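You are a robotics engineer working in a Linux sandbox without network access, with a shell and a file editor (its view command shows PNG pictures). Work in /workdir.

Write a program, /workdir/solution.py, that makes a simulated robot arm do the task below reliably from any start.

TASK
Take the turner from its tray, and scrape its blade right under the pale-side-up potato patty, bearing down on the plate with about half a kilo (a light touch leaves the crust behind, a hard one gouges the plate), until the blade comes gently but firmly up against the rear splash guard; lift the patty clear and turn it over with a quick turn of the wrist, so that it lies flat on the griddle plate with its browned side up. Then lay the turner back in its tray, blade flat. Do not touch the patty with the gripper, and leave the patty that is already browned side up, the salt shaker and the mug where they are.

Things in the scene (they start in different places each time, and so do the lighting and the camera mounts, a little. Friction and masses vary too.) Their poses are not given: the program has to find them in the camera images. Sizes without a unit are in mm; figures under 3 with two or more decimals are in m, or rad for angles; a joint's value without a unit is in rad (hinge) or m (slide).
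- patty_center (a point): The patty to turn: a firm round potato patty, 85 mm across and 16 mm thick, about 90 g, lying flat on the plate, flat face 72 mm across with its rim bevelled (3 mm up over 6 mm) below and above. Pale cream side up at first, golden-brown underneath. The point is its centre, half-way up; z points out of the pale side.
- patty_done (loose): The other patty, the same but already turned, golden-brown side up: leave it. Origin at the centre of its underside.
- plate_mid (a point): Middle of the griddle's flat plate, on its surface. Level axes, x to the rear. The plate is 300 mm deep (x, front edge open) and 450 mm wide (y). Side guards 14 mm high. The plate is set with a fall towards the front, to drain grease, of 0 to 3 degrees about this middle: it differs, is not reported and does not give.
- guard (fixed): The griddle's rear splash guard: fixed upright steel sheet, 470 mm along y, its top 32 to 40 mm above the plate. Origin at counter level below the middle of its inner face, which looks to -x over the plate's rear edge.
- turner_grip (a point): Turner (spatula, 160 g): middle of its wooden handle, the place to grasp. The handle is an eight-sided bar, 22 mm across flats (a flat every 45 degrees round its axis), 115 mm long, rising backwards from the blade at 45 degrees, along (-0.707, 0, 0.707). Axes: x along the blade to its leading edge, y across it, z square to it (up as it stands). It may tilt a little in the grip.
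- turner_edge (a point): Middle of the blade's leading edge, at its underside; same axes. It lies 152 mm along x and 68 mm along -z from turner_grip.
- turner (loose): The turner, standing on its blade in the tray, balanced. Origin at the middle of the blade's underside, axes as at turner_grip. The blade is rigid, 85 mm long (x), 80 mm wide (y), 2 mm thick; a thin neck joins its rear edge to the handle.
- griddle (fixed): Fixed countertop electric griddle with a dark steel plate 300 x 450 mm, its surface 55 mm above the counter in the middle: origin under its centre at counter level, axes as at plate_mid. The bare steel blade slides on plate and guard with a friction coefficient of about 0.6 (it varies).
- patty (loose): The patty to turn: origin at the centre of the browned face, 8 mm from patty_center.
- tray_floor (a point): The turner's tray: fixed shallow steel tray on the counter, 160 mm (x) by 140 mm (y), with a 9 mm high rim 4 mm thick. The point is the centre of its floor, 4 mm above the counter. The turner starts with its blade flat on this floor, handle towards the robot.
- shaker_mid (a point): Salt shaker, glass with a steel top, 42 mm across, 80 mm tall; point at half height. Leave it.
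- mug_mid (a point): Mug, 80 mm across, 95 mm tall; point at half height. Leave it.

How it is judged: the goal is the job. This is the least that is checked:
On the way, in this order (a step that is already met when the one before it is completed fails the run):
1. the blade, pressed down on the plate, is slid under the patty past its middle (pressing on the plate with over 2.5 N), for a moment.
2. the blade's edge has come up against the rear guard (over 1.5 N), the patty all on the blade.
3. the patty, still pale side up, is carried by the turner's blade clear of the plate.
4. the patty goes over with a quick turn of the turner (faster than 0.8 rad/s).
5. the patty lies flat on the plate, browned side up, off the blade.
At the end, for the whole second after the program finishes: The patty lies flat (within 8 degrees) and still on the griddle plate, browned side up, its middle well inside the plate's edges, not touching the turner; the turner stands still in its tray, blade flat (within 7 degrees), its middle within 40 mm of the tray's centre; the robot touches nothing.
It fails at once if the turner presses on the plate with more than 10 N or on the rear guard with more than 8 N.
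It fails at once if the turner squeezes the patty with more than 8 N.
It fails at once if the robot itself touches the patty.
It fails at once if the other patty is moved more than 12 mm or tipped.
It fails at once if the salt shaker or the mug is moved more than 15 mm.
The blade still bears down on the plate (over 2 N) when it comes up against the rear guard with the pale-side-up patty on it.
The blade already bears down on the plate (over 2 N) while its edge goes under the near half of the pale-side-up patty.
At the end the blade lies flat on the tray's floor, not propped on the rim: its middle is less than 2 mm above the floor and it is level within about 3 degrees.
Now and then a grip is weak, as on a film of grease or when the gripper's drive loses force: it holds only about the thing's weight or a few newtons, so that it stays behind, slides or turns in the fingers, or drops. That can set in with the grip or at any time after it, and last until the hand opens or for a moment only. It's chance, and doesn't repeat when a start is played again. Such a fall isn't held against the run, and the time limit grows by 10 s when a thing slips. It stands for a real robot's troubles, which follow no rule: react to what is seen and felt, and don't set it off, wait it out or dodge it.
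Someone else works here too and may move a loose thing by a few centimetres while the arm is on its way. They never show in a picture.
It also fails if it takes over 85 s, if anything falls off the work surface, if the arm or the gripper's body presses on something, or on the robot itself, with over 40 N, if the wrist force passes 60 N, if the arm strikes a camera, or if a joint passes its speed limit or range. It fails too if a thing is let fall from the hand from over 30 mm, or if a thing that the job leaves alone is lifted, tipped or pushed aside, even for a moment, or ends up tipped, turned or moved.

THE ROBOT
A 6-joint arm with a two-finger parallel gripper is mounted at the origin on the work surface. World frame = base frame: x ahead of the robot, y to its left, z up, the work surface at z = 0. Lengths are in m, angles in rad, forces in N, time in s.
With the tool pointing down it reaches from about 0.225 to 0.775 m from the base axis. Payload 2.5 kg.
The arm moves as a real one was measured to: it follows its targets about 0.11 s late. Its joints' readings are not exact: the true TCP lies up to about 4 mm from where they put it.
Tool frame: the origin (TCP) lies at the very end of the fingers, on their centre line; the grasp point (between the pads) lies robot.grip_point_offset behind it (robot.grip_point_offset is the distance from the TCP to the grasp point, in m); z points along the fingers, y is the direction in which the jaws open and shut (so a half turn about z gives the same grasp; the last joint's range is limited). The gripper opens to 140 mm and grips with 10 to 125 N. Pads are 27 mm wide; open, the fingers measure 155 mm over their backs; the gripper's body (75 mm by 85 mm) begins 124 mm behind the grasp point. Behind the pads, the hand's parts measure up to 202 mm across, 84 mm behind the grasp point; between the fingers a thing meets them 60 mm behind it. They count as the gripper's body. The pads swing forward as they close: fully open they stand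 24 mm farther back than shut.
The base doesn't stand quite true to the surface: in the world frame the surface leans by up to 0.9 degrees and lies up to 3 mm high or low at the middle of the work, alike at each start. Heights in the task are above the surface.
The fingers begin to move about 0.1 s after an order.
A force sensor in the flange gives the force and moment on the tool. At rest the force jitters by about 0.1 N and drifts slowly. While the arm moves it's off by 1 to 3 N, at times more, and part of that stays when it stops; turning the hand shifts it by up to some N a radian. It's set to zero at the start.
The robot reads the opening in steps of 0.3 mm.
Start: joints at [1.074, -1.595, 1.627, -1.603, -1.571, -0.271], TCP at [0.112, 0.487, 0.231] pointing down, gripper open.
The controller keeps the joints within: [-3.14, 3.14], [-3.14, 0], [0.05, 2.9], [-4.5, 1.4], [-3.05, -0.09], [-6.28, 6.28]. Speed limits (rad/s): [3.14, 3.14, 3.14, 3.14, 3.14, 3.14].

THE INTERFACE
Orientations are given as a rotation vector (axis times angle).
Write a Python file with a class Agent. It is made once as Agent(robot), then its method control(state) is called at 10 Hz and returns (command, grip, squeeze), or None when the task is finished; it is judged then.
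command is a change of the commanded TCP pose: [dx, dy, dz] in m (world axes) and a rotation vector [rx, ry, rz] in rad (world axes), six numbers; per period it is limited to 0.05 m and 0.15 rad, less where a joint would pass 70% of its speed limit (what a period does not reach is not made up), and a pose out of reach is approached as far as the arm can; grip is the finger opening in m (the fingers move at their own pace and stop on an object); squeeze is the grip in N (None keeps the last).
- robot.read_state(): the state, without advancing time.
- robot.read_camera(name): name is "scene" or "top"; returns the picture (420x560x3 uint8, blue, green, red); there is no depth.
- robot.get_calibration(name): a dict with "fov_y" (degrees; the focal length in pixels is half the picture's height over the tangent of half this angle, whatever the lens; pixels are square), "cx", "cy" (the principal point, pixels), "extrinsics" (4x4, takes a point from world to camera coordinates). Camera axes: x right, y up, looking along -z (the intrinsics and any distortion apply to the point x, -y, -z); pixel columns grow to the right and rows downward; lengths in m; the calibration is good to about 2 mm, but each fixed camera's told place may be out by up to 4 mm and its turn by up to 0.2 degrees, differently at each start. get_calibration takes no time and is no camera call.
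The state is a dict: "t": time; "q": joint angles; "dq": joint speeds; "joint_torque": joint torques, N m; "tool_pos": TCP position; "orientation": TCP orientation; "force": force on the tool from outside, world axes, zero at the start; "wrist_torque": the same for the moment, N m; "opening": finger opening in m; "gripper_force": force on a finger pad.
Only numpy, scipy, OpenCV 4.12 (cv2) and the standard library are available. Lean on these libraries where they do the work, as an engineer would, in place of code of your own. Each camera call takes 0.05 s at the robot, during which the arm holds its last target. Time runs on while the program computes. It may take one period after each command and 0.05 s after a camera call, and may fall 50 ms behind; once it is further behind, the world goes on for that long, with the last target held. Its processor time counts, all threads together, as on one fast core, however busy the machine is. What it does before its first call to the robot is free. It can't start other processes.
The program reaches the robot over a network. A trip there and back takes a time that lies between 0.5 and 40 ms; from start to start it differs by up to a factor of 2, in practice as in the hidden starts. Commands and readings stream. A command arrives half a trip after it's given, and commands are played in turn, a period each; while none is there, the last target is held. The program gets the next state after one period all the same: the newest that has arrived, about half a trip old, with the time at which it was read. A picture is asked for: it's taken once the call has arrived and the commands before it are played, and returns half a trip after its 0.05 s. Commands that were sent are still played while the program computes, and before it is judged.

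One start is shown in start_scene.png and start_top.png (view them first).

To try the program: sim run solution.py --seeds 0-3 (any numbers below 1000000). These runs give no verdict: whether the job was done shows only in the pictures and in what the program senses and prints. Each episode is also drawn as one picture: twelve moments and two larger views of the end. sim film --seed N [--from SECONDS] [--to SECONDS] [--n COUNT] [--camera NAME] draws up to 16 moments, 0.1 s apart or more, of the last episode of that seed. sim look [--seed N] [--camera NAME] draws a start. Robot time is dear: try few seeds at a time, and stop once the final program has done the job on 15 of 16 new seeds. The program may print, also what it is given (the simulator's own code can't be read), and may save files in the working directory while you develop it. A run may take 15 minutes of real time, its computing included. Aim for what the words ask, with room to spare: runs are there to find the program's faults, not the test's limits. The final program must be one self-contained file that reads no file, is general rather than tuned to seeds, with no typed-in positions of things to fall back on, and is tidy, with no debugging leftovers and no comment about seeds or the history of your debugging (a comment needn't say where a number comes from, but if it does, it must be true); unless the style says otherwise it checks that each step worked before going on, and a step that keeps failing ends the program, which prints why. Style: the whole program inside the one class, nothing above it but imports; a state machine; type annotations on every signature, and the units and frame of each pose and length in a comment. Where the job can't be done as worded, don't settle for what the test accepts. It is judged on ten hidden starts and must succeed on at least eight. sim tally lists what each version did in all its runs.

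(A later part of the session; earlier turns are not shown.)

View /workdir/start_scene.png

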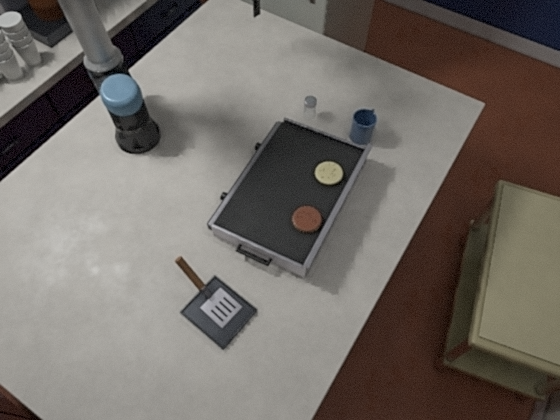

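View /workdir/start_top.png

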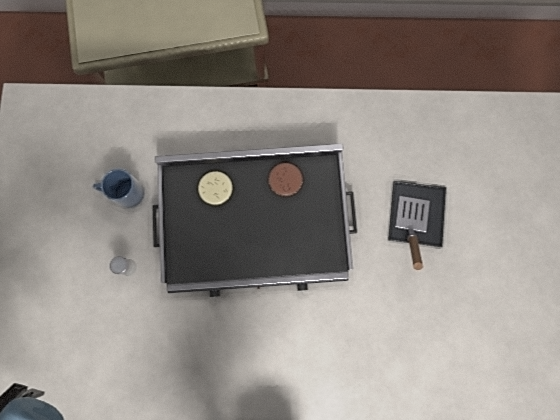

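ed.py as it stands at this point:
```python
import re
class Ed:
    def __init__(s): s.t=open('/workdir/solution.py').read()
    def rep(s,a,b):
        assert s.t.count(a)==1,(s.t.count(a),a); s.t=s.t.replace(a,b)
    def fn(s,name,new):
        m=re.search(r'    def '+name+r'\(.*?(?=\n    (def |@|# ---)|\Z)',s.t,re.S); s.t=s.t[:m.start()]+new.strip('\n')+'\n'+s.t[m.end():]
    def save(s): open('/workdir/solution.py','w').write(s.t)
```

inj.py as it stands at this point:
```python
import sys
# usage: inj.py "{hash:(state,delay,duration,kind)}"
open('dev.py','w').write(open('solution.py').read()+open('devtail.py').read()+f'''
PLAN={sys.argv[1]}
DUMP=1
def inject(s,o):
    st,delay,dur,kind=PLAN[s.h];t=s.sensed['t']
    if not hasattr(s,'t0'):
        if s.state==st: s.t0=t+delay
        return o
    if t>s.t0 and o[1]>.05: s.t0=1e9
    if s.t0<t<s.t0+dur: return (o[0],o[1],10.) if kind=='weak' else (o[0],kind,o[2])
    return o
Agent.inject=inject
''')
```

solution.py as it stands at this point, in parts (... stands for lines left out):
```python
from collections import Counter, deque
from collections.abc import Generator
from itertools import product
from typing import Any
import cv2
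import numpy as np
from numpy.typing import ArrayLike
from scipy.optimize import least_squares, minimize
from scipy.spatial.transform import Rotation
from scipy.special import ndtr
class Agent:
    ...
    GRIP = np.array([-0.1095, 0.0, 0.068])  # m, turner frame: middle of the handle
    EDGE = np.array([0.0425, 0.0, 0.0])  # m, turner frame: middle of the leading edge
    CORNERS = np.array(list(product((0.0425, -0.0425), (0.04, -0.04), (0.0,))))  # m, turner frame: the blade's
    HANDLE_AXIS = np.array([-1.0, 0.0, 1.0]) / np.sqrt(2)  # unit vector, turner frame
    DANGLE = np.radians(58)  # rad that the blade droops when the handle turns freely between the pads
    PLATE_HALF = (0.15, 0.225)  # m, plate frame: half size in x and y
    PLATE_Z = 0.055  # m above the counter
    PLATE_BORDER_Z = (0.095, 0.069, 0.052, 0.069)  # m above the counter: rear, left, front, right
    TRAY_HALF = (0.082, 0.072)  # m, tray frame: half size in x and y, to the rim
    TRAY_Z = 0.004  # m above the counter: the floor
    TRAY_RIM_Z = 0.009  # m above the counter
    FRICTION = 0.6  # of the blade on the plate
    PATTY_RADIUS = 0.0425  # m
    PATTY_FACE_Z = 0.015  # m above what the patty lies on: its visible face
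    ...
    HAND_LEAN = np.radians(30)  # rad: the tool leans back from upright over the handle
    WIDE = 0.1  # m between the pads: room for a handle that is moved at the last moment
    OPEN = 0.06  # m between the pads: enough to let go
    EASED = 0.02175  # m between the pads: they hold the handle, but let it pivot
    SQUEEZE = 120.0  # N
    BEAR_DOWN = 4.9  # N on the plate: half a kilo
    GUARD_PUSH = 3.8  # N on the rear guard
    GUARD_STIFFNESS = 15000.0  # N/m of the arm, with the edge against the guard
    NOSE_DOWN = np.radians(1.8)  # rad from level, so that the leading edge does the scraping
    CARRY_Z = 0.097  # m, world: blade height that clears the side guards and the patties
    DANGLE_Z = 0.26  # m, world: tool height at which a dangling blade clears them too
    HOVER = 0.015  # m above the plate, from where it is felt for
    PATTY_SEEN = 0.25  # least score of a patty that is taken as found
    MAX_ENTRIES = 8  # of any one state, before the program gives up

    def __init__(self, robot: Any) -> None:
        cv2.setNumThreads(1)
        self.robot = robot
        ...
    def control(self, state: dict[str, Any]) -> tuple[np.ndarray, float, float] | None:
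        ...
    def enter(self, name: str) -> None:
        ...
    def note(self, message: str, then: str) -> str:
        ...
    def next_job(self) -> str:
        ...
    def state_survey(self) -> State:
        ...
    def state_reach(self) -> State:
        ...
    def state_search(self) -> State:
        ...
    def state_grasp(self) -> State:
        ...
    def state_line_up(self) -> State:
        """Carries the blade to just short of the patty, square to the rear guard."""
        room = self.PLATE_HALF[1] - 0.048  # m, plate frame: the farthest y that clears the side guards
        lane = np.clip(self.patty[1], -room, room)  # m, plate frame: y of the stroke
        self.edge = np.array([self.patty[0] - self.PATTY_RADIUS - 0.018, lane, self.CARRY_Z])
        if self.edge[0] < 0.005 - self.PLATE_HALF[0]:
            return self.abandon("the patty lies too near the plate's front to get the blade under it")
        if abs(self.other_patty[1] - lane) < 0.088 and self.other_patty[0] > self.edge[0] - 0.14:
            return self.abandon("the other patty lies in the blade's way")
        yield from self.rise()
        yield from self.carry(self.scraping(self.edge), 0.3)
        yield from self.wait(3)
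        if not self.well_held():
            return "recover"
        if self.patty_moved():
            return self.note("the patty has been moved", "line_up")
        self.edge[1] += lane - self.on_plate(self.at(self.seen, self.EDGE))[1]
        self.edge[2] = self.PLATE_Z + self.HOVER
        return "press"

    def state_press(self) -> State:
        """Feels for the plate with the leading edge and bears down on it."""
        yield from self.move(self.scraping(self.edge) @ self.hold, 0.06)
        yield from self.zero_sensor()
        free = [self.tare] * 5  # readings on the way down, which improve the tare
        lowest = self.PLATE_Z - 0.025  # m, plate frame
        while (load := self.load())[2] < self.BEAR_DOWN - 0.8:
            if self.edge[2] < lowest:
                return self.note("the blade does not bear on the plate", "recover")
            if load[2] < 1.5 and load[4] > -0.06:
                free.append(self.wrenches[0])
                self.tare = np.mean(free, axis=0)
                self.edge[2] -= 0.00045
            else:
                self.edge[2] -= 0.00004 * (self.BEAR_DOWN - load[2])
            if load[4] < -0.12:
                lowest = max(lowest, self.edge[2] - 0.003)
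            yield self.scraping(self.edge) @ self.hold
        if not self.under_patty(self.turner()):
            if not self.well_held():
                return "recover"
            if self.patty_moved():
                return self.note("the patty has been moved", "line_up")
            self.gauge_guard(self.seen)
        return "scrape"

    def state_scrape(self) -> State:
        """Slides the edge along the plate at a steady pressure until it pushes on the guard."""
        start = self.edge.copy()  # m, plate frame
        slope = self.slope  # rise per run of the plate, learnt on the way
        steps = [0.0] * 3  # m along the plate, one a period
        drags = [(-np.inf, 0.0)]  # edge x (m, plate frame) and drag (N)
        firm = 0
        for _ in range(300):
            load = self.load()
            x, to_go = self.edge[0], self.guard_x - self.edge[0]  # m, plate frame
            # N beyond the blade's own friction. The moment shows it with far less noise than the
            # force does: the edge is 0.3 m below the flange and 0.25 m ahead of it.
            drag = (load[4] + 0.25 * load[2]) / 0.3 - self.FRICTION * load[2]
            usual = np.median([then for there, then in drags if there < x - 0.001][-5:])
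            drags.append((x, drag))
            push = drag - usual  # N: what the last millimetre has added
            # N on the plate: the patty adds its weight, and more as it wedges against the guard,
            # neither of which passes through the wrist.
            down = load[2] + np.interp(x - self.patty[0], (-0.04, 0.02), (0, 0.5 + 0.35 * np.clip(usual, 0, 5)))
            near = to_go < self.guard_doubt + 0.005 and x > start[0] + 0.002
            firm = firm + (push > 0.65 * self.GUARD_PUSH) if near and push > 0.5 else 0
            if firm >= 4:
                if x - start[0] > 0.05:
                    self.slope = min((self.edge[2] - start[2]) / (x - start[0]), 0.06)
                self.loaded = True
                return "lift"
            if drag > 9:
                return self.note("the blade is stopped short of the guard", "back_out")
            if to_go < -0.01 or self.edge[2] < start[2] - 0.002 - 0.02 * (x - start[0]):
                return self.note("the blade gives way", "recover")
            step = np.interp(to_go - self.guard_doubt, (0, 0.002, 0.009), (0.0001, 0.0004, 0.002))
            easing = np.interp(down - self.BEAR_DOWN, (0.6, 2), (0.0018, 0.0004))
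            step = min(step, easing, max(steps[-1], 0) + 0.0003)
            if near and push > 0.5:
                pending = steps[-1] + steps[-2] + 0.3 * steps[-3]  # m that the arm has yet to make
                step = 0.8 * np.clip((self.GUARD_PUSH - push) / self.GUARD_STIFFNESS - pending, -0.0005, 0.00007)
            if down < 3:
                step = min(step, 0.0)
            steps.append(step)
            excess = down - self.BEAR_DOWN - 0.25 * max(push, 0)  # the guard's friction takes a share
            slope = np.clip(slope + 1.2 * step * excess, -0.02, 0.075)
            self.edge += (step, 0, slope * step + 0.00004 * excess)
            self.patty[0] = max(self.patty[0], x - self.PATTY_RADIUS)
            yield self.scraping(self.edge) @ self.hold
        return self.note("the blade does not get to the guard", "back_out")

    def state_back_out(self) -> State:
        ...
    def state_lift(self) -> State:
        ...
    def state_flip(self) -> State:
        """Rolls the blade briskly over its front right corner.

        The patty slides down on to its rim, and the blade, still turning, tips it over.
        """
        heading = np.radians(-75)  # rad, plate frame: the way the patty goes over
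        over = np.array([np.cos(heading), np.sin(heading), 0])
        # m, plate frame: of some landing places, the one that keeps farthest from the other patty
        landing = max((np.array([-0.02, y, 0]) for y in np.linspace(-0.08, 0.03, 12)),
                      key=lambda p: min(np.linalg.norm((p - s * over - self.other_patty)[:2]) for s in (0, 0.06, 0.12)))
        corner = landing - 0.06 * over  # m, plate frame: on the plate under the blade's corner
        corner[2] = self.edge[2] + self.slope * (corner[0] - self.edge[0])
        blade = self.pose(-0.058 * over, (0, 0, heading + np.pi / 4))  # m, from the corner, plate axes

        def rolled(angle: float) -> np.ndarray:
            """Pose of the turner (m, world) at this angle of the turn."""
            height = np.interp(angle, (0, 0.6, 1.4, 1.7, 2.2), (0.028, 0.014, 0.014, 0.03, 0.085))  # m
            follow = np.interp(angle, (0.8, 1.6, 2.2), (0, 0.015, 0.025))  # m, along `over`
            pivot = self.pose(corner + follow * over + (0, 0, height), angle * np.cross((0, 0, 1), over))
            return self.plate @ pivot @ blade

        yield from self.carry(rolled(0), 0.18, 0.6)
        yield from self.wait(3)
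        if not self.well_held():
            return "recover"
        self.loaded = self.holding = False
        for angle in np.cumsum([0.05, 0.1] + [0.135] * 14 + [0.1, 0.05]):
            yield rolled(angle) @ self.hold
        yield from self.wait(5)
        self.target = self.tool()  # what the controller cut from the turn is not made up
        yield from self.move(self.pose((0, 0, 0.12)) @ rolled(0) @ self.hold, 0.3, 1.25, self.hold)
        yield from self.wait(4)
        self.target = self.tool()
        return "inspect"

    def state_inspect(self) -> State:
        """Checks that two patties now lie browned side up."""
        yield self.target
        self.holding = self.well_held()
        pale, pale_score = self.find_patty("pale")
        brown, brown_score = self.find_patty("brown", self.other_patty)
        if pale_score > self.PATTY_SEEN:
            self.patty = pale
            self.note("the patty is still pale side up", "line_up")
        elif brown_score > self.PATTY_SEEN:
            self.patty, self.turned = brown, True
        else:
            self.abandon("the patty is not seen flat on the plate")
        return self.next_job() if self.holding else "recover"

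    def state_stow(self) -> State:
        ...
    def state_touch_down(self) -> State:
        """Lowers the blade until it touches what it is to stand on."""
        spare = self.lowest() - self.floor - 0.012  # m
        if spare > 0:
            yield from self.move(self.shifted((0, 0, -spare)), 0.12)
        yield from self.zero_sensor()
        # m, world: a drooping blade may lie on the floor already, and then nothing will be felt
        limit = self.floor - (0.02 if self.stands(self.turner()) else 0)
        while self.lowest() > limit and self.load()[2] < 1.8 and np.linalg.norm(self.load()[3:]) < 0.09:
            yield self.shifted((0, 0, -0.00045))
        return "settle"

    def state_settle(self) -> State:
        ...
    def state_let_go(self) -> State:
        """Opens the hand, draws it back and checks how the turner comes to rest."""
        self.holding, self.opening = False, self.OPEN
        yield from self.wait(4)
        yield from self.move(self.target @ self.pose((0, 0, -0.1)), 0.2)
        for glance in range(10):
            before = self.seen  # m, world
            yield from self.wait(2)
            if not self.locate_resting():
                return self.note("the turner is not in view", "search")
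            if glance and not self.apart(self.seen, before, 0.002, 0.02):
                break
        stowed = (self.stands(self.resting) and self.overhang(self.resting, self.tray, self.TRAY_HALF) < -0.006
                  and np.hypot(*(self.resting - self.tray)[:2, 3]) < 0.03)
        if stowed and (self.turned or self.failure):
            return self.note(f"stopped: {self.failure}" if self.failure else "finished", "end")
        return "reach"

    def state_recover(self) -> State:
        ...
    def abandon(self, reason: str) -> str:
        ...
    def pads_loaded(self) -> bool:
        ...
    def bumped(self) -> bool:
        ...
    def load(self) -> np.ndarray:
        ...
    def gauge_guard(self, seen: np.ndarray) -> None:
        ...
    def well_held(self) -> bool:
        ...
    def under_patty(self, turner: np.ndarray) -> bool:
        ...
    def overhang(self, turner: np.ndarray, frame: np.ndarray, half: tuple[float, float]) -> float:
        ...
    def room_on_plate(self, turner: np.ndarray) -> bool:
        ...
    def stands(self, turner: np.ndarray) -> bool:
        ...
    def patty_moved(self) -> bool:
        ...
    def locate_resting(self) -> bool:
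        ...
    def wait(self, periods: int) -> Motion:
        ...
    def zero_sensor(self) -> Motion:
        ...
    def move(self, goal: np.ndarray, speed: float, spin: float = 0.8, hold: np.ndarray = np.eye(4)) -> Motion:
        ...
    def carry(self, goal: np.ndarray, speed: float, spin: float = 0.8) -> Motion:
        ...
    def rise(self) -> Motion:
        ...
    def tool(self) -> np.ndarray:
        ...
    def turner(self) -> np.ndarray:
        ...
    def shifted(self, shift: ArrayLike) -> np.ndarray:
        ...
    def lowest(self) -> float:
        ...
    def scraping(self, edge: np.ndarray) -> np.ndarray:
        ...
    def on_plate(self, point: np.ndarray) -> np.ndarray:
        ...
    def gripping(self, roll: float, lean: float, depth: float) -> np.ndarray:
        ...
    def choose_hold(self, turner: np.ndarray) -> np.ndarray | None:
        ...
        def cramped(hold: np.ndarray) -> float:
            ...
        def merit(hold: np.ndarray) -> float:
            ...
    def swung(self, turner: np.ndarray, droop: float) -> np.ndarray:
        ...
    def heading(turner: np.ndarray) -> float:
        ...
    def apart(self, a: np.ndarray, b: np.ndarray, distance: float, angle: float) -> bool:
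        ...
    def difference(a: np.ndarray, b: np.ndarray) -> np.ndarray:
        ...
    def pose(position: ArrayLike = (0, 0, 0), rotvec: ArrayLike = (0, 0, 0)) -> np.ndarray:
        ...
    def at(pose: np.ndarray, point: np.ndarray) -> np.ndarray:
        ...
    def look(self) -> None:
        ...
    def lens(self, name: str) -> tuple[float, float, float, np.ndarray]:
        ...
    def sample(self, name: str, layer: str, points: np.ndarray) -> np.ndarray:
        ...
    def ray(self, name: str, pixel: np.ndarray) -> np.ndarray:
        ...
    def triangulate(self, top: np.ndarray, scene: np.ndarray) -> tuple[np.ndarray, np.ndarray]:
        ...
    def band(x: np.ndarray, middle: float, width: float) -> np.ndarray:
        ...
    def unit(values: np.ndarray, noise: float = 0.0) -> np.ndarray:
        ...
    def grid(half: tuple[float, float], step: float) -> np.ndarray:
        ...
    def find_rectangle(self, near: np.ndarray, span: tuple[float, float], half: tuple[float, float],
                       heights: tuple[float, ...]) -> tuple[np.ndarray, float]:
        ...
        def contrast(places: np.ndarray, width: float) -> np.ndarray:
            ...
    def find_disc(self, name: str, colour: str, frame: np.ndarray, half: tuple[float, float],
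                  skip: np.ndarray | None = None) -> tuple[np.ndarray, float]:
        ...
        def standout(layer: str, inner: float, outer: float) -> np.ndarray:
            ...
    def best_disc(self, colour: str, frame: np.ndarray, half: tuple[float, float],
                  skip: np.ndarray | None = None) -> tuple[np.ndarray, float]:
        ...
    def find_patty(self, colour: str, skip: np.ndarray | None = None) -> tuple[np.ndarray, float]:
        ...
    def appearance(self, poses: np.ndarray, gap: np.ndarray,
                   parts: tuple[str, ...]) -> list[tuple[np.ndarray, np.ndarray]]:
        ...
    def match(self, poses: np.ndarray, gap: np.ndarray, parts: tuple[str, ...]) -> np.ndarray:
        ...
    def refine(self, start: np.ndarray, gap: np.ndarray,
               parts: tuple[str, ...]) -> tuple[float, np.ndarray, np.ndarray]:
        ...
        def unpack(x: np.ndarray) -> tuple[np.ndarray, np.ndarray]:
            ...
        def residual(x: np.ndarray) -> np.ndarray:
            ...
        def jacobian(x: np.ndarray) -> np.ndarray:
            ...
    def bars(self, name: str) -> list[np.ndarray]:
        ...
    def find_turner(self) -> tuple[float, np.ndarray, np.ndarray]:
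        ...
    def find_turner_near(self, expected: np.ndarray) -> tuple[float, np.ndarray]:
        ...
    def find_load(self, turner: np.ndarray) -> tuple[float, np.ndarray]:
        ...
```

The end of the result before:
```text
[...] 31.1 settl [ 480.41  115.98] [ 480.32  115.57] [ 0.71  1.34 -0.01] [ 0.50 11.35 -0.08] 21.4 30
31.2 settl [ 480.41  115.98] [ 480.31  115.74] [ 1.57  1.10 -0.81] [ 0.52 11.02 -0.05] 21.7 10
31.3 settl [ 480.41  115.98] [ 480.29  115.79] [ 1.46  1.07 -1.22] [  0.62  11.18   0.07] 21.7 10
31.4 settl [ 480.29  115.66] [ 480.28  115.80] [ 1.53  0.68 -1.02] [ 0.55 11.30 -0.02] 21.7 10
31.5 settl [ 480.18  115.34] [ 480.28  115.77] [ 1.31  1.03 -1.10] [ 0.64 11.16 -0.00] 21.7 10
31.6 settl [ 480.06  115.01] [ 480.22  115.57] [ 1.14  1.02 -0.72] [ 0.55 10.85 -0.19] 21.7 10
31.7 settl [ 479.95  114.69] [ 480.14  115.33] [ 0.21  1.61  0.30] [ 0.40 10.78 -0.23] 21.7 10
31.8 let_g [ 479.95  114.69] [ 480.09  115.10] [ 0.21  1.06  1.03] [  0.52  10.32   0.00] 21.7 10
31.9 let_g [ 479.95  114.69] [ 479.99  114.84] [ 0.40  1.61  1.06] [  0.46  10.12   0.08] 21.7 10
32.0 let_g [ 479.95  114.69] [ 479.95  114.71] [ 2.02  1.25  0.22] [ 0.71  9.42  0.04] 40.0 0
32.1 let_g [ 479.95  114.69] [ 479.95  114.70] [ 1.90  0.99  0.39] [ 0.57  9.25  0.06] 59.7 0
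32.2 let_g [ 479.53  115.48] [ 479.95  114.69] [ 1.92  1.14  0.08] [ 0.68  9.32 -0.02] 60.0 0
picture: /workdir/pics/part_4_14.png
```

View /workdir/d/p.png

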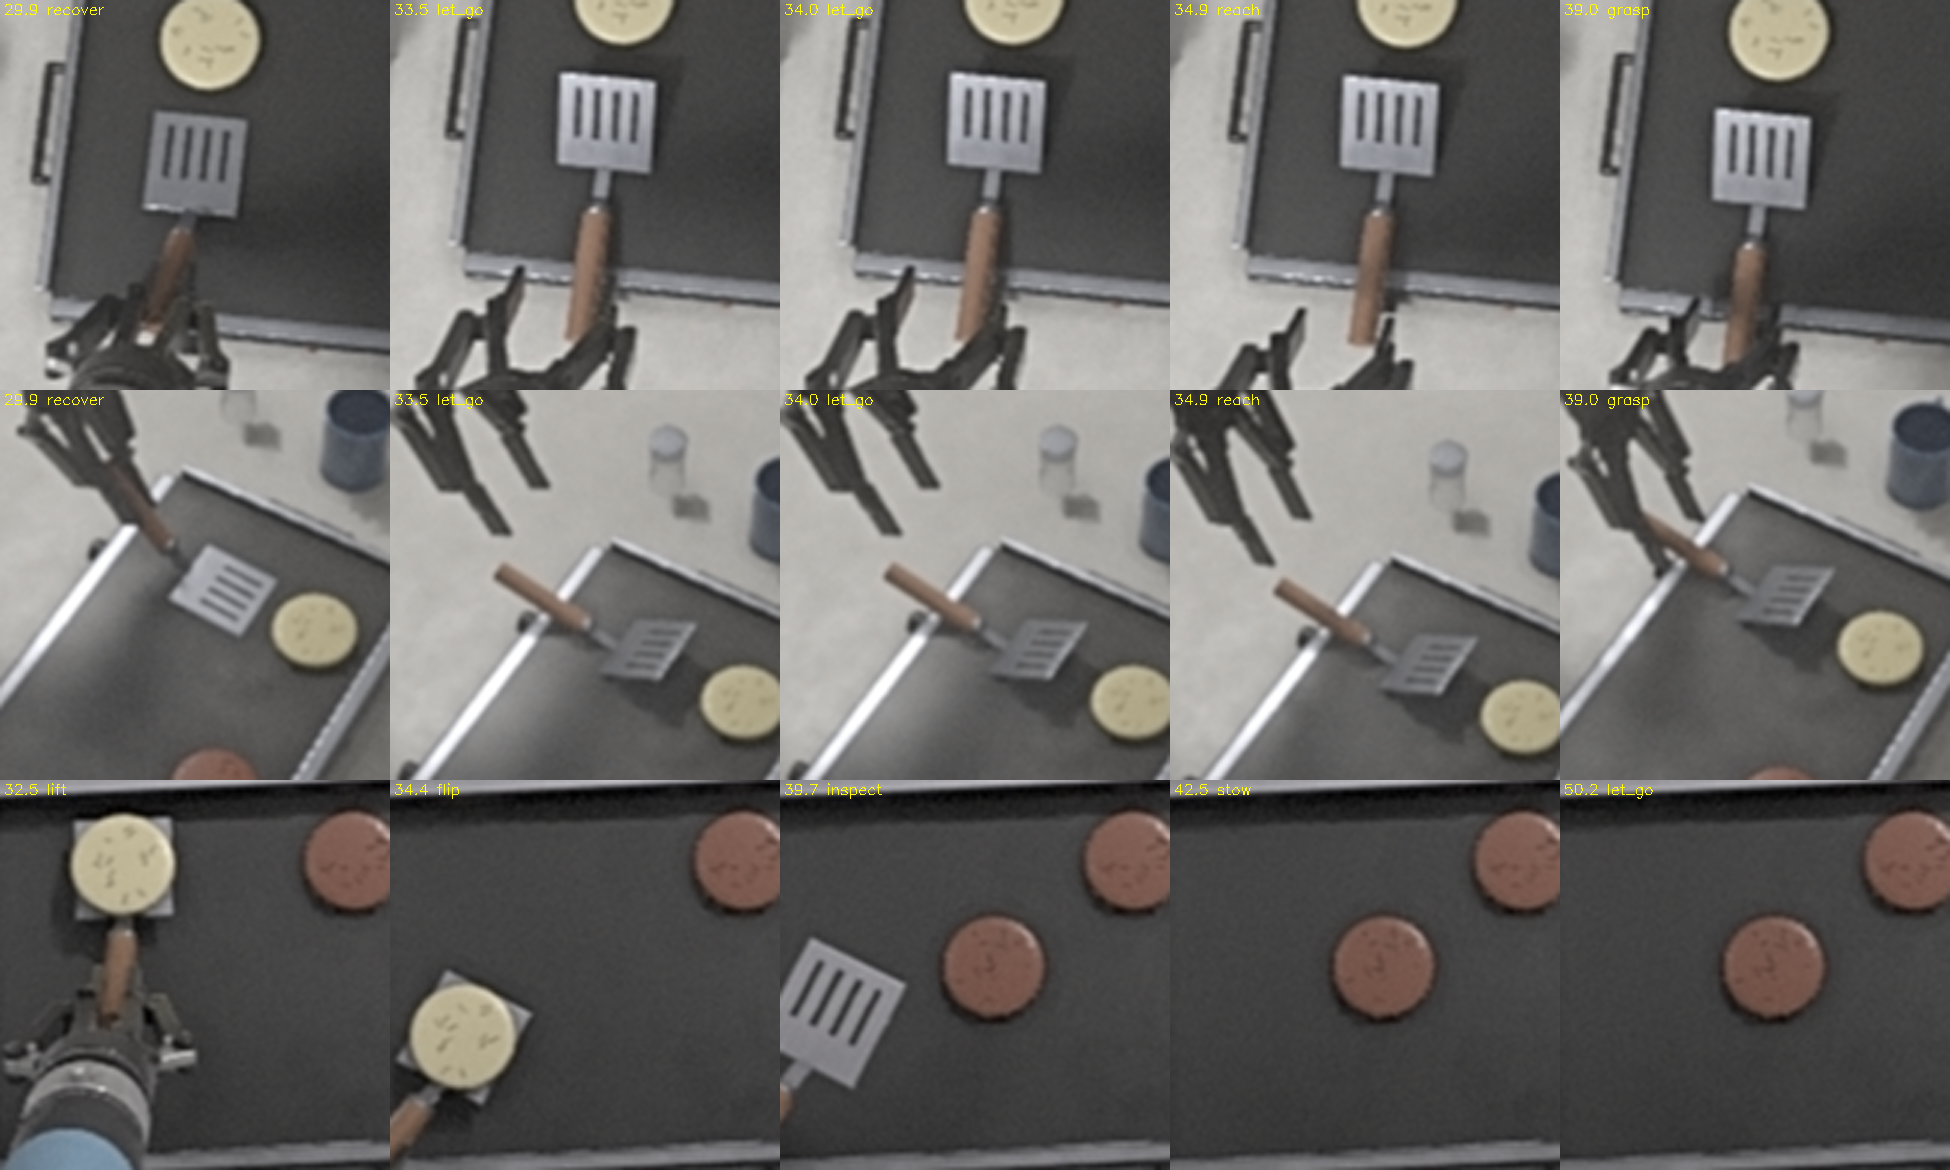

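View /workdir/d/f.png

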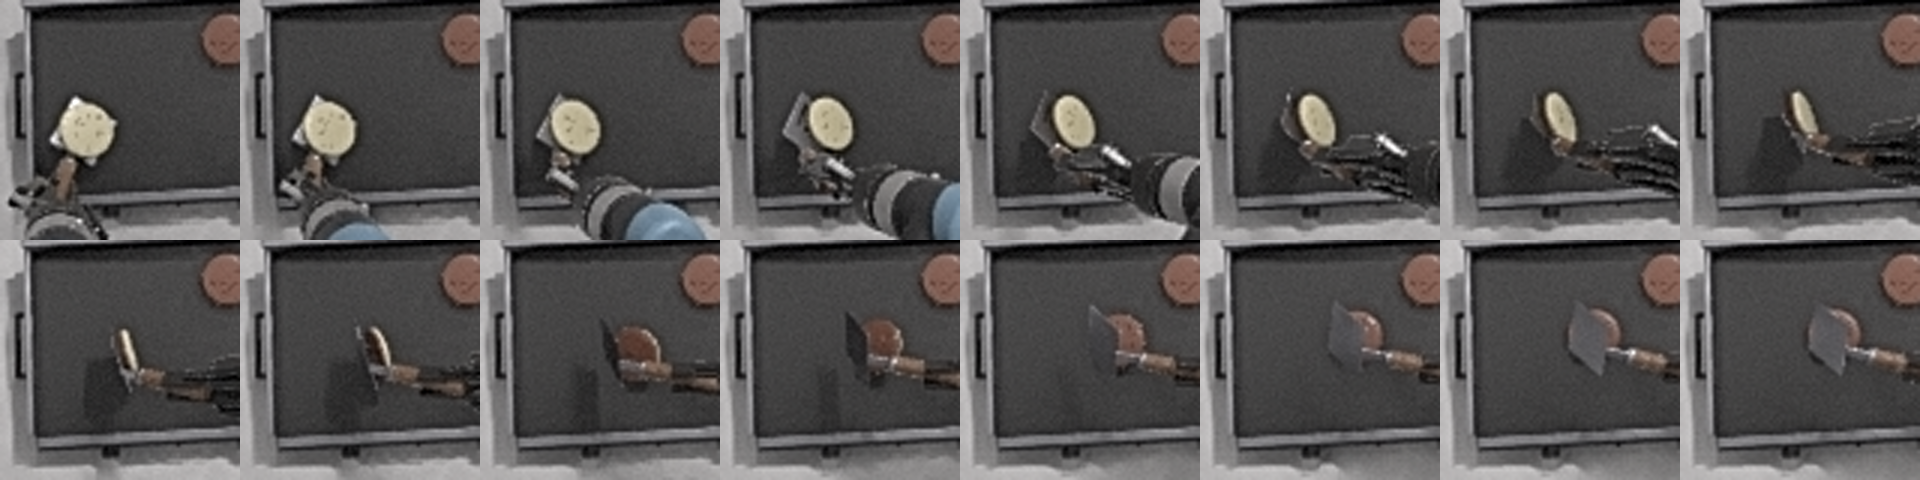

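```bash
cd /workdir; python3 - <<'E'
from ed import *
e=Ed()
e.rep("HOVER = 0.015","HOVER = 0.012")
e.rep("self.edge[2] -= 0.00045","self.edge[2] -= 0.00055")
e.rep("np.array([-0.02, y, 0])","np.array([-0.03, y, 0])")
e.rep('''        spare = self.lowest() - self.floor - 0.012  # m
''','''        # m, and m a period: the plate is gouged easily, so it is felt for from higher up and more slowly
        margin, pace = (0.012, 0.00045) if self.floor > self.TRAY_Z else (0.006, 0.0006)
        spare = self.lowest() - self.floor - margin  # m
''')
e.rep("self.shifted((0, 0, -0.00045))","self.shifted((0, 0, -pace))")
e.rep('''                self.loaded = True
                return "lift"''','''                self.loaded = True
                return self.note(f"on the guard with {push:.1f} N, on the plate with {down:.1f} N", "lift")''')
e.rep("self.carry(self.scraping(self.edge), 0.3)","self.carry(self.scraping(self.edge), 0.35)")
e.rep('''        """Checks that two patties now lie browned side up."""
        yield self.target
''','''        """Checks that two patties now lie browned side up."""
        yield from self.wait(1)
''')
e.rep('''        yield from self.wait(4)
        self.target = self.tool()
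        return "inspect"''','''        return "inspect"''')
e.rep('''        yield from self.wait(1)
''','''        yield from self.wait(4)
        self.target = self.tool()
''')
e.rep('''        self.holding = self.well_held()
''','''        self.holding = self.well_held()
''')
e.rep('''        pale, pale_score = self.find_patty("pale")
        brown, brown_score = self.find_patty("brown", self.other_patty)
''','''        pale, pale_score = self.find_patty("pale")  # m, plate frame
        brown, brown_score = self.find_patty("brown", self.other_patty)  # m, plate frame
''')
e.rep('''            self.note("the patty is still pale side up", "line_up")''','''            then = self.note("the patty is still pale side up", "line_up")''')
e.rep('''brown, True
''','''brown, True
            then = self.note("the patty lies browned side up", "stow")
''')
e.rep('''            self.abandon("the patty is not seen flat on the plate")
        return self.next_job() if''','''            then = self.abandon("the patty is not seen flat on the plate")
        return then if''')
e.save()
E
python3 inj.py "{'1c75':('press',4.5,99,.0219),'a401':('scrape',9.0,99,.0219),'3173':('none',0,0,0)}"; cat >> dev.py <<'E'
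_v=Agent.state_survey
def sv(s):
    r=yield from _v(s)
    if s.h=='3173':
        s.resting=s.pose((.02,.03,0))@s.resting; s.patty=s.patty+(-.02,-.03,0)
    return r
Agent.state_survey=sv
E
sim run dev.py --seeds 10-12 | grep -v drawn; sed -n '/def state_scrape/,/def state_back_out/p;/def rise/,$p' solution.py; awk 'length>120' solution.py
```

```text
seed 10: ran (68.14 s, 0.35 s of it while the program computed)
  peaks (forces smoothed over 0.04 s; joint_speed as a share of its limit): {'wrist_N': 8.59, 'joint_speed': 0.56}
  printed:
    15.6 s: the grip is not sound: standing the turner down
    49.2 s: on the guard with 3.0 N, on the plate with 6.1 N
    57.9 s: the patty lies browned side up
    66.7 s: finished
    1c75 survey@0.0 reach@0.1 grasp@3.8 line_up@7.2 press@10.5 recover@15.2 touch_down@15.6 settle@16.8 let_go@23.1 reach@25.1 grasp@25.7 line_up@29.1 press@30.1 scrape@36.5 lift@49.2 flip@50.9 inspect@57.5 stow@57.9 touch_down@60.5 settle@64.0 let_go@64.7 end@66.7
      N 3.2..6.4 dragmax 7.7 past guard 1.4 z0 47.2 z1 51.9 patty [-43.2  15.2] other [ 85.6 -92. ] tray [4.  2.9 5.1]
      wedge 0.7 max 1.2 push [0.7 1.2 1.2 1.4 1.7 1.8 2.1 2.1 2.4 2.4 2.7 2.8 2.9] Fz [5.2 5.5 5.3 5.6]
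seed 11: ran (70.82 s, 0.82 s of it while the program computed)
  peaks (forces smoothed over 0.04 s; joint_speed as a share of its limit): {'wrist_N': 13.76, 'joint_speed': 0.59}
  printed:
    26.8 s: the grip is not sound: standing the turner down
    46.9 s: on the guard with 2.8 N, on the plate with 6.4 N
    55.6 s: the patty lies browned side up
    69.4 s: finished
    a401 survey@0.0 reach@0.1 grasp@4.0 line_up@7.4 press@11.1 scrape@17.1 recover@26.4 touch_down@26.8 settle@27.9 let_go@28.6 reach@30.9 grasp@31.6 press@34.3 scrape@37.9 lift@46.9 flip@48.6 inspect@55.2 stow@55.6 touch_down@58.5 settle@60.9 let_go@67.3 end@69.4
      N 3.3..6.1 dragmax 7.0 past guard 2.4 z0 50.8 z1 59.4 patty [-39.  20.] other [  86.9 -106.7] tray [14.2 -2.3  4. ]
      wedge -0.8 max 0.9 push [ 1.5  1.4  1.4  1.5  1.4  1.4  1.6  1.4  1.7  1.7  1.7  1.5  1.8  1.7  1.6 -0.1 -0.2 -0.1 -0.1 -0.1  0.3  0.3  0.3  0.4  0.3  0.5  1.1  2.   1.8  2.   2.5  2.8  2.5] Fz [5.4 5.6 6.  5.6]
seed 12: ran (49.84 s, 0.52 s of it while the program computed)
  peaks (forces smoothed over 0.04 s; joint_speed as a share of its limit): {'wrist_N': 9.76, 'joint_speed': 0.58}
  printed:
    4.1 s: the turner has been moved
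    12.0 s: the patty has been moved
    30.8 s: on the guard with 2.7 N, on the plate with 6.4 N
    39.4 s: the patty lies browned side up
    48.4 s: finished
    3173 survey@0.0 reach@0.1 reach@4.1 grasp@4.9 line_up@8.2 line_up@12.0 press@12.8 scrape@18.4 lift@30.8 flip@32.5 inspect@39.0 stow@39.4 touch_down@42.4 settle@45.7 let_go@46.4 end@48.4
      N 2.7..6.8 dragmax 9.2 past guard 0.9 z0 50.5 z1 57.0 patty [-36.2  19.3] other [  74. -106.] tray [-0.2  0.5  4.2]
      wedge 2.3 max 2.6 push [1.  2.1 1.8 1.7 2.3 2.8 2.3 2.3 2.8 3. ] Fz [4.6 4.7 4.8 5.1]
3 run
    def state_scrape(self) -> State:
        """Slides the edge along the plate at a steady pressure until it pushes on the guard."""
        start = self.edge.copy()  # m, plate frame
        slope = self.slope  # rise per run of the plate, learnt on the way
        steps = [0.0] * 3  # m along the plate, one a period
        drags = [(-np.inf, 0.0)]  # edge x (m, plate frame) and drag (N)
        firm = 0
        for _ in range(300):
            load = self.load()
            x, to_go = self.edge[0], self.guard_x - self.edge[0]  # m, plate frame
            # N beyond the blade's own friction. The moment shows it with far less noise than the
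            # force does: the edge is 0.3 m below the flange and 0.25 m ahead of it.
            drag = (load[4] + 0.25 * load[2]) / 0.3 - self.FRICTION * load[2]
            usual = np.median([then for there, then in drags if there < x - 0.001][-5:])
            drags.append((x, drag))
            push = drag - usual  # N: what the last millimetre has added
            # N on the plate: the patty adds its weight, and more as it wedges against the guard,
            # neither of which passes through the wrist.
            down = load[2] + np.interp(x - self.patty[0], (-0.04, 0.02), (0, 0.5 + 0.35 * np.clip(usual, 0, 5)))
            near = to_go < self.guard_doubt + 0.005 and x > start[0] + 0.002
            firm = firm + (push > 0.65 * self.GUARD_PUSH) if near and push > 0.5 else 0
            if firm >= 4:
                if x - start[0] > 0.05:
                    self.slope = min((self.edge[2] - start[2]) / (x - start[0]), 0.06)
                self.loaded = True
                return self.note(f"on the guard with {push:.1f} N, on the plate with {down:.1f} N", "lift")
            if drag > 9:
                return self.note("the blade is stopped short of the guard", "back_out")
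            if to_go < -0.01 or self.edge[2] < start[2] - 0.002 - 0.02 * (x - start[0]):
                return self.note("the blade gives way", "recover")
            step = np.interp(to_go - self.guard_doubt, (0, 0.002, 0.009), (0.0001, 0.0004, 0.002))
            easing = np.interp(down - self.BEAR_DOWN, (0.6, 2), (0.0018, 0.0004))
            step = min(step, easing, max(steps[-1], 0) + 0.0003)
            if near and push > 0.5:
                pending = steps[-1] + steps[-2] + 0.3 * steps[-3]  # m that the arm has yet to make
                step = 0.8 * np.clip((self.GUARD_PUSH - push) / self.GUARD_STIFFNESS - pending, -0.0005, 0.00007)
            if down < 3:
                step = min(step, 0.0)
            steps.append(step)
            excess = down - self.BEAR_DOWN - 0.25 * max(push, 0)  # the guard's friction takes a share
            slope = np.clip(slope + 1.2 * step * excess, -0.02, 0.075)
            self.edge += (step, 0, slope * step + 0.00004 * excess)
            self.patty[0] = max(self.patty[0], x - self.PATTY_RADIUS)
            yield self.scraping(self.edge) @ self.hold
        return self.note("the blade does not get to the guard", "back_out")

    def state_back_out(self) -> State:
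    def rise(self) -> Motion:
        """Lifts the blade straight up to carrying height."""
        short = self.CARRY_Z - self.lowest()  # m
        if short > 0.003:
            yield from self.move(self.shifted((0, 0, short)), 0.18)

    # ------------------------------------------------------------------ poses

    def tool(self) -> np.ndarray:
        """Measured pose of the tool (m, world)."""
        return self.pose(self.sensed["tool_pos"], self.sensed["orientation"])

    def turner(self) -> np.ndarray:
        """Commanded pose of the turner in the hand (m, world)."""
        return self.target @ np.linalg.inv(self.hold)

    def shifted(self, shift: ArrayLike) -> np.ndarray:
        """Commanded pose of the tool (m, world) after a shift (m, plate axes)."""
        return self.pose(self.plate[:3, :3] @ shift) @ self.target

    def lowest(self) -> float:
        """Commanded height (m, world) of the blade's lowest corner."""
        return min(self.at(self.turner(), corner)[2] for corner in self.CORNERS)

    def scraping(self, edge: np.ndarray) -> np.ndarray:
        """Pose of the turner (m, world), nose down, with its edge at `edge` (m, plate frame)."""
        return self.plate @ self.pose(edge, (0, self.NOSE_DOWN, 0)) @ self.pose(-self.EDGE)

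    def on_plate(self, point: np.ndarray) -> np.ndarray:
        """Takes a point (m) from the world to the plate frame."""
        return self.at(np.linalg.inv(self.plate), point)

    def gripping(self, roll: float, lean: float, depth: float) -> np.ndarray:
        """Pose of the tool (m, turner frame) on the flats `roll` (rad) round the handle.

        It leans back by `lean` (rad), and its fingertips reach `depth` (m) past the handle's axis.
        """
        pads = self.pose(self.GRIP + 0.008 * self.HANDLE_AXIS, roll * self.HANDLE_AXIS)  # m, turner frame
        return pads @ self.pose(rotvec=(0, -lean, 0)) @ self.pose((0, 0, -depth), (np.pi, 0, 0))

    def choose_hold(self, turner: np.ndarray) -> np.ndarray | None:
        """Pose of the tool (m, turner frame) that grasps a turner lying at `turner` (m, world)."""
        def cramped(hold: np.ndarray) -> float:
            """How far (m) this tool pose (m, turner frame) brings the wrist too near the shoulder."""
            wrist = self.at(turner @ hold, np.array([0, 0, -0.44]))  # m, world, with the hand drawn back
            return max(0.0, 0.38 - np.linalg.norm((wrist - (0, 0, 0.16)) * (1.25, 1.25, 1)))

        def merit(hold: np.ndarray) -> float:
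            """High for level jaws and a tool (m, turner frame) that is steep now and once it stands."""
            now = turner @ hold  # m, world
            return min(-now[2, 2], 0.9) - abs(now[2, 1]) - 0.5 * hold[2, 2] - 10 * cramped(hold)

        if self.stands(turner) and not cramped(self.working_hold):
            return self.working_hold
        best = max((self.gripping(roll, lean, 0.011) for roll in np.radians(np.arange(-90, 91, 45))
                    for lean in np.radians(np.arange(-40, 31, 10))), key=merit)
        return best if -(turner @ best)[2, 2] > 0.6 and -best[2, 2] > 0.3 and cramped(best) < 0.02 else None

    def swung(self, turner: np.ndarray, droop: float) -> np.ndarray:
        """The turner's pose (m, world), swung about the grip to `droop` (rad) below level."""
        grip = self.pose(self.at(turner, self.GRIP), (0, 0, self.heading(turner)))  # m, world
        return grip @ self.pose(rotvec=(0, droop, 0)) @ self.pose(-self.GRIP)

    @staticmethod
    def heading(turner: np.ndarray) -> float:
        """Bearing (rad, world) of a turner's pose (m, world), however far it droops."""
        return float(np.arctan2(-turner[0, 1], turner[1, 1]))

    def apart(self, a: np.ndarray, b: np.ndarray, distance: float, angle: float) -> bool:
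        """Whether two poses in one frame differ by more than `distance` (m) or `angle` (rad)."""
        change = self.difference(a, b)
        return bool(np.linalg.norm(change[:3]) > distance or np.linalg.norm(change[3:]) > angle)

    @staticmethod
    def difference(a: np.ndarray, b: np.ndarray) -> np.ndarray:
        """Shift (m) and rotation vector (rad) from pose `b` to pose `a`, in their common frame."""
        return np.r_[a[:3, 3] - b[:3, 3], Rotation.from_matrix(a[:3, :3] @ b[:3, :3].T).as_rotvec()]

    @staticmethod
    def pose(position: ArrayLike = (0, 0, 0), rotvec: ArrayLike = (0, 0, 0)) -> np.ndarray:
        """One pose, or a stack of them, from positions (m) and rotation vectors (rad)."""
        position, rotvec = np.broadcast_arrays(np.array(position, float), np.array(rotvec, float))
        pose = np.tile(np.eye(4), position.shape[:-1] + (1, 1))
        pose[..., :3, :3] = Rotation.from_rotvec(rotvec.copy()).as_matrix()
        pose[..., :3, 3] = position
        return pose

    @staticmethod
    def at(pose: np.ndarray, point: np.ndarray) -> np.ndarray:
        """Takes a point (m) from a pose's own frame to the frame that the pose is given in."""
        return pose[..., :3, :3] @ point + pose[..., :3, 3]

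    # ------------------------------------------------------------------ cameras

    def look(self) -> None:
        """Takes both pictures and splits each into a brightness and three colour layers."""
        for name in self.cameras:
            picture = self.robot.read_camera(name).astype(np.float32) + 10
            coarse = picture[::8, ::8]
            blue, green, red = cv2.split(picture / np.median(coarse / coarse[..., 1:2], axis=(0, 1)))
            warm = np.clip(((red - blue) / (red + blue) - 0.03) / 0.05, 0, 1)
            chroma = np.clip((red - blue) / (0.25 * np.median(coarse)), 0, 1.3)
            reddish = np.clip(0.5 + (red - 1.5 * green + 0.5 * blue) / 6, 0, 1)
            self.views[name] = {"grey": np.log(green), "wood": warm * reddish,
                                "brown": chroma * reddish, "pale": chroma * (1 - reddish)}

    def lens(self, name: str) -> tuple[float, float, float, np.ndarray]:
        """Focal length and principal point (pixels), and the rotation from world to camera axes."""
        camera = self.cameras[name]
        focal = len(self.views[name]["grey"]) / 2 / np.tan(np.radians(camera["fov_y"]) / 2)
        return focal, camera["cx"], camera["cy"], np.asarray(camera["extrinsics"])[:3, :3]

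    def sample(self, name: str, layer: str, points: np.ndarray) -> np.ndarray:
        """A layer's values where the camera sees an n x m array of points (m, world)."""
        focal, cx, cy, rotation = self.lens(name)
        x, y, z = np.moveaxis((points - self.eye[name]) @ rotation.T, -1, 0)
        return cv2.remap(self.views[name][layer], np.float32(cx - focal * x / z), np.float32(cy + focal * y / z),
                         cv2.INTER_LINEAR, borderMode=cv2.BORDER_REPLICATE)

    def ray(self, name: str, pixel: np.ndarray) -> np.ndarray:
        """Direction (world) in which the camera sees this column and row."""
        focal, cx, cy, rotation = self.lens(name)
        return np.array([pixel[0] - cx, cy - pixel[1], -focal]) @ rotation

    def triangulate(self, top: np.ndarray, scene: np.ndarray) -> tuple[np.ndarray, np.ndarray]:
        """Where the cameras' rays (world) meet, and the gap from there to the top one (m, world)."""
        s, t = np.linalg.lstsq(np.c_[top, -scene], self.eye["scene"] - self.eye["top"], rcond=None)[0]
        a, b = self.eye["top"] + s * top, self.eye["scene"] + t * scene
        return (a + b) / 2, (a - b) / 2

    @staticmethod
    def band(x: np.ndarray, middle: float, width: float) -> np.ndarray:
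        """Profile of a stripe (all in m), blurred by about a pixel."""
        return ndtr((width / 2 - abs(x - middle)) / 0.002)

    @staticmethod
    def unit(values: np.ndarray, noise: float = 0.0) -> np.ndarray:
        """Rows centred and scaled for correlation; those fainter than `noise` stay short."""
        values = values - values.mean(-1, keepdims=True)
        return values / np.sqrt((values ** 2 + noise ** 2).sum(-1, keepdims=True))

    @staticmethod
    def grid(half: tuple[float, float], step: float) -> np.ndarray:
        """Points (m) that fill a rectangle of this half size about the origin, at z = 0."""
        x, y = np.mgrid[-half[0]:half[0] + step / 2:step, -half[1]:half[1] + step / 2:step]
        return np.dstack([x, y, np.zeros_like(x)])

    # ------------------------------------------------------------------ finding plate, tray and patties

    def find_rectangle(self, near: np.ndarray, span: tuple[float, float], half: tuple[float, float],
                       heights: tuple[float, ...]) -> tuple[np.ndarray, float]:
        """Pose (m, world) and score of a dark rectangle within `span` (m) of `near` (m, world).

        `half` is its half size (m); its +x, +y, -x and -y borders lie at `heights` (m, world).
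        """
        run = np.linspace(-0.9, 0.9, 16)[:, None]
        normals = np.array([(1, 0, 0), (0, 1, 0), (-1, 0, 0), (0, -1, 0)])
        outline = np.vstack([(normal + run * np.cross((0, 0, 1), normal)) * (*half, 0) + (0, 0, z)
                             for normal, z in zip(normals, heights)])  # m, the rectangle's frame
        normals = normals.repeat(len(run), axis=0)

        def contrast(places: np.ndarray, width: float) -> np.ndarray:
            """Brightness step over `width` (m) each side of the outline, at each world (x, y, yaw)."""
            poses = self.pose(places * (1, 1, 0), places * (0, 0, 1))
            turns, shifts = poses[:, :3, :3].transpose(0, 2, 1), poses[:, None, :3, 3]
            outer, inner = (self.sample("top", "grey", (outline + w * normals) @ turns + shifts)
                            for w in (width, -width))
            return np.tanh(1.5 * (outer - inner)).mean(1)

        spots = self.grid(span, 0.008).reshape(-1, 3) + (*near[:2], 0)
        starts = np.array([spots[contrast(spots + (0, 0, yaw), 0.007).argmax()] + (0, 0, yaw)
                           for yaw in np.linspace(-0.4, 0.4, 21)])
        place = starts[contrast(starts, 0.007).argmax()]
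        for width in (0.005, 0.002):
            fit = minimize(lambda p: -contrast(p[None], width)[0], place, method="Nelder-Mead",
                           options={"initial_simplex": place + np.eye(4, 3) * (0.003, 0.003, 0.02), "xatol": 2e-4})
            place = fit.x
        return self.pose(place * (1, 1, 0), place * (0, 0, 1)), -fit.fun

    def find_disc(self, name: str, colour: str, frame: np.ndarray, half: tuple[float, float],
                  skip: np.ndarray | None = None) -> tuple[np.ndarray, float]:
        """Middle (m, in `frame`) and score of the best patty in the plane of `frame` (m, world).

        It is sought within `half` (m) of the origin, but not at `skip` (m, in `frame`).
        """
        spots = self.grid(half, 0.002)
        points = spots @ frame[:3, :3].T + frame[:3, 3]  # m, world
        radius = np.hypot(*np.mgrid[-27:28, -27:28]) * 0.002  # m

        def standout(layer: str, inner: float, outer: float) -> np.ndarray:
            """The layer's mean from radius `inner` (m) to the rim, less that from there to `outer`."""
            inside = (radius >= inner) & (radius < self.PATTY_RADIUS - 0.001)
            outside = (radius > self.PATTY_RADIUS) & (radius < outer)
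            kernel = inside / inside.sum() - outside / outside.sum()
            return cv2.filter2D(self.sample(name, layer, points), -1, kernel, borderType=cv2.BORDER_CONSTANT)

        fit = standout(colour, 0, 0.054)
        if skip is not None:
            fit[np.linalg.norm((spots - skip)[..., :2], axis=-1) < 0.07] = 0
        score = float(fit.max())
        if colour == "pale":  # its bright rim is sharper than its colour
            fit = np.where(fit >= score - 0.2, standout("grey", 0.034, 0.05), -np.inf)
        return spots[fit > fit.max() - 0.03].mean(0), score

    def best_disc(self, colour: str, frame: np.ndarray, half: tuple[float, float],
                  skip: np.ndarray | None = None) -> tuple[np.ndarray, float]:
        """As find_disc, from the top camera unless its view is poor and the other's better."""
        top = self.find_disc("top", colour, frame, half, skip)
        if top[1] > 0.5:
            return top
        return max(top, self.find_disc("scene", colour, frame, half, skip), key=lambda found: found[1])

    def find_patty(self, colour: str, skip: np.ndarray | None = None) -> tuple[np.ndarray, float]:
        """Middle of the upper face (m, plate frame) and score of a patty on the plate."""
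        face = (0, 0, self.PLATE_Z + self.PATTY_FACE_Z)  # m, plate frame
        place, score = self.best_disc(colour, self.plate @ self.pose(face), (0.17, 0.24), skip)
        return place + face, score

    # ------------------------------------------------------------------ finding the turner

    def appearance(self, poses: np.ndarray, gap: np.ndarray,
                   parts: tuple[str, ...]) -> list[tuple[np.ndarray, np.ndarray]]:
        """What each camera sees, and should see, of each part for these turner poses (m, world).

        The top camera is taken to see things shifted by `gap` (m, world), the other by -`gap`.
        """
        pairs = []
        for (name, sign), part in product((("top", 1), ("scene", -1)), parts):
            if part == "slots":
                points = self.slot_points @ poses[:, :3, :3].transpose(0, 2, 1) + poses[:, None, :3, 3]
                seen = self.unit(self.sample(name, "grey", points + sign * gap), 0.02)
            else:
                middle, axis = self.at(poses, self.GRIP), poses[:, :3, :3] @ self.HANDLE_AXIS
                side = np.cross(axis, middle - self.eye[name])
                side /= np.linalg.norm(side, axis=1, keepdims=True)
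                points = self.handle_points @ np.stack([axis, side], axis=1) + middle[:, None]
                seen = self.unit(self.sample(name, "wood", points + sign * gap), 0.05)
            pairs.append((seen, self.patterns[part]))
        return pairs

    def match(self, poses: np.ndarray, gap: np.ndarray, parts: tuple[str, ...]) -> np.ndarray:
        """Mean correlation, 1 at best, of the pictures with each turner pose (m, world)."""
        return np.mean([seen @ pattern for seen, pattern in self.appearance(poses, gap, parts)], axis=0)

    def refine(self, start: np.ndarray, gap: np.ndarray,
               parts: tuple[str, ...]) -> tuple[float, np.ndarray, np.ndarray]:
        """Score, turner pose and camera gap (m, world) of the best fit near `start` and `gap`."""
        # The unknowns are a shift (mm) and a turn (0.01 rad) in the turner frame, and the gap (mm).
        prior = np.full(7, 0.005)
        if "slots" not in parts:  # the handle alone tells only the shift along the blade's plane
            prior[2:6] = 1
        normal = np.cross(*(start[:3, 3] - eye for eye in self.eye.values()))
        normal /= np.linalg.norm(normal)

        def unpack(x: np.ndarray) -> tuple[np.ndarray, np.ndarray]:
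            return start @ self.pose(0.001 * x[:3], 0.01 * x[3:6]), gap + 0.001 * x[6] * normal

        def residual(x: np.ndarray) -> np.ndarray:
            pose, shift = unpack(x)
            misfit = [seen[0] - pattern for seen, pattern in self.appearance(pose[None], shift, parts)]
            return np.concatenate(misfit + [prior * x])

        def jacobian(x: np.ndarray) -> np.ndarray:
            return (np.array([residual(x + step) for step in 0.4 * np.eye(7)]) - residual(x)).T / 0.4

        pose, shift = unpack(least_squares(residual, np.zeros(7), jacobian, method="lm", max_nfev=12, ftol=1e-3).x)
        return float(self.match(pose[None], shift, parts)[0]), pose, shift

    def bars(self, name: str) -> list[np.ndarray]:
        """Rays (world) to the two ends of each long, wood-coloured blob."""
        mask = np.uint8(cv2.blur(self.views[name]["wood"], (3, 3)) > 0.5)
        count, labels, stats, _ = cv2.connectedComponentsWithStats(mask)
        found = []
        for label in range(1, count):
            if 50 < stats[label, cv2.CC_STAT_AREA] < 800:
                pixels = np.argwhere(labels == label)[:, ::-1]
                spread, axes = np.linalg.eigh(np.cov(pixels.T))
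                if spread[1] > 2.5 * spread[0]:
                    ends = pixels.mean(0) + np.outer((-1, 1), axes[:, 1]) * np.sqrt(3 * spread[1])
                    found.append(np.array([self.ray(name, end) for end in ends]))
        return found

    def find_turner(self) -> tuple[float, np.ndarray, np.ndarray]:
        """Score, pose and camera gap (m, world) of the turner, wherever and however it lies."""
        fits = [(0.0, np.eye(4), np.zeros(3))]
        rolls = Rotation.from_rotvec(np.outer(np.radians(np.arange(0, 360, 10)), self.HANDLE_AXIS))
        wobbles = self.pose(rotvec=[(a, b, a) for a, b in product(np.linspace(-0.04, 0.04, 5), (-0.06, 0, 0.06))])
        for top, scene, order in product(self.bars("top"), self.bars("scene"), (1, -1)):
            ends, gaps = np.swapaxes([self.triangulate(a, b) for a, b in zip(top, scene[::order])], 0, 1)
            middle, axis, gap = ends.mean(0), ends[1] - ends[0], gaps.mean(0)  # m, world
            if abs(gaps).max() < 0.01 and 0.085 < np.linalg.norm(axis) < 0.15 and -0.02 < middle[2] < 0.2:
                turns = [Rotation.align_vectors([way * axis, (0, 0, 1)], [self.HANDLE_AXIS, (0, 0, 1)], [np.inf, 1])[0]
                         for way in (1, -1)]
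                handles = self.pose(middle, np.vstack([(turn * rolls).as_rotvec() for turn in turns]))
                poses = (handles[:, None] @ wobbles @ self.pose(-self.GRIP)).reshape(-1, 4, 4)
                best = np.argsort(-self.match(poses, gap, ("slots",)))[:4]
                fits += [self.refine(pose, gap, ("slots", "handle")) for pose in poses[best]]
        return max(fits, key=lambda fit: fit[0])

    def find_turner_near(self, expected: np.ndarray) -> tuple[float, np.ndarray]:
        """Score and pose (m, world) of the turner between the fingers, however it has slipped there."""
        self.look()
        if self.loaded:  # the patty hides the blade, but its height tells the droop
            score, face = self.find_load(expected)
            droop = max(0.0, face[2] / self.GRIP[0])  # rad
            return score, expected @ self.pose(self.GRIP, (0, droop, 0)) @ self.pose(-self.GRIP)
        if self.under_patty(expected):
            return 0.0, expected
        # m, m, rad, turner frame: slips along the handle, along the jaws' axis and about it
        small = np.mgrid[-0.008:0.009:0.004, -0.008:0.009:0.004, -0.09:0.1:0.03]
        large = np.mgrid[-0.048:0.017:0.008, -0.012:0.013:0.003, -0.3:1.2:0.03]
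        for slide, side, droop in (small.reshape(3, -1, 1), large.reshape(3, -1, 1)):
            poses = (expected @ self.pose(self.GRIP + side * (0, 1, 0), droop * (0, 1, 0))
                     @ self.pose(slide * self.HANDLE_AXIS - self.GRIP))
            best = poses[self.match(poses, np.zeros(3), ("slots",)).argmax()]
            score, seen, _ = self.refine(best, np.zeros(3), ("slots",))
            if score > 0.85:
                break
        return score, seen

    def find_load(self, turner: np.ndarray) -> tuple[float, np.ndarray]:
        """Score and offset (m, turner axes) of the pale patty from its seat on `turner` (m, world)."""
        seat = turner @ self.pose((0, 0, self.PATTY_FACE_Z))  # m, world
        (top, top_score), (scene, scene_score) = (self.find_disc(name, "pale", seat, (0.1, 0.1)) for name in self.eye)
        face, _ = self.triangulate(self.at(seat, top) - self.eye["top"], self.at(seat, scene) - self.eye["scene"])
        return 2 * min(top_score, scene_score), self.at(np.linalg.inv(seat), face)
```

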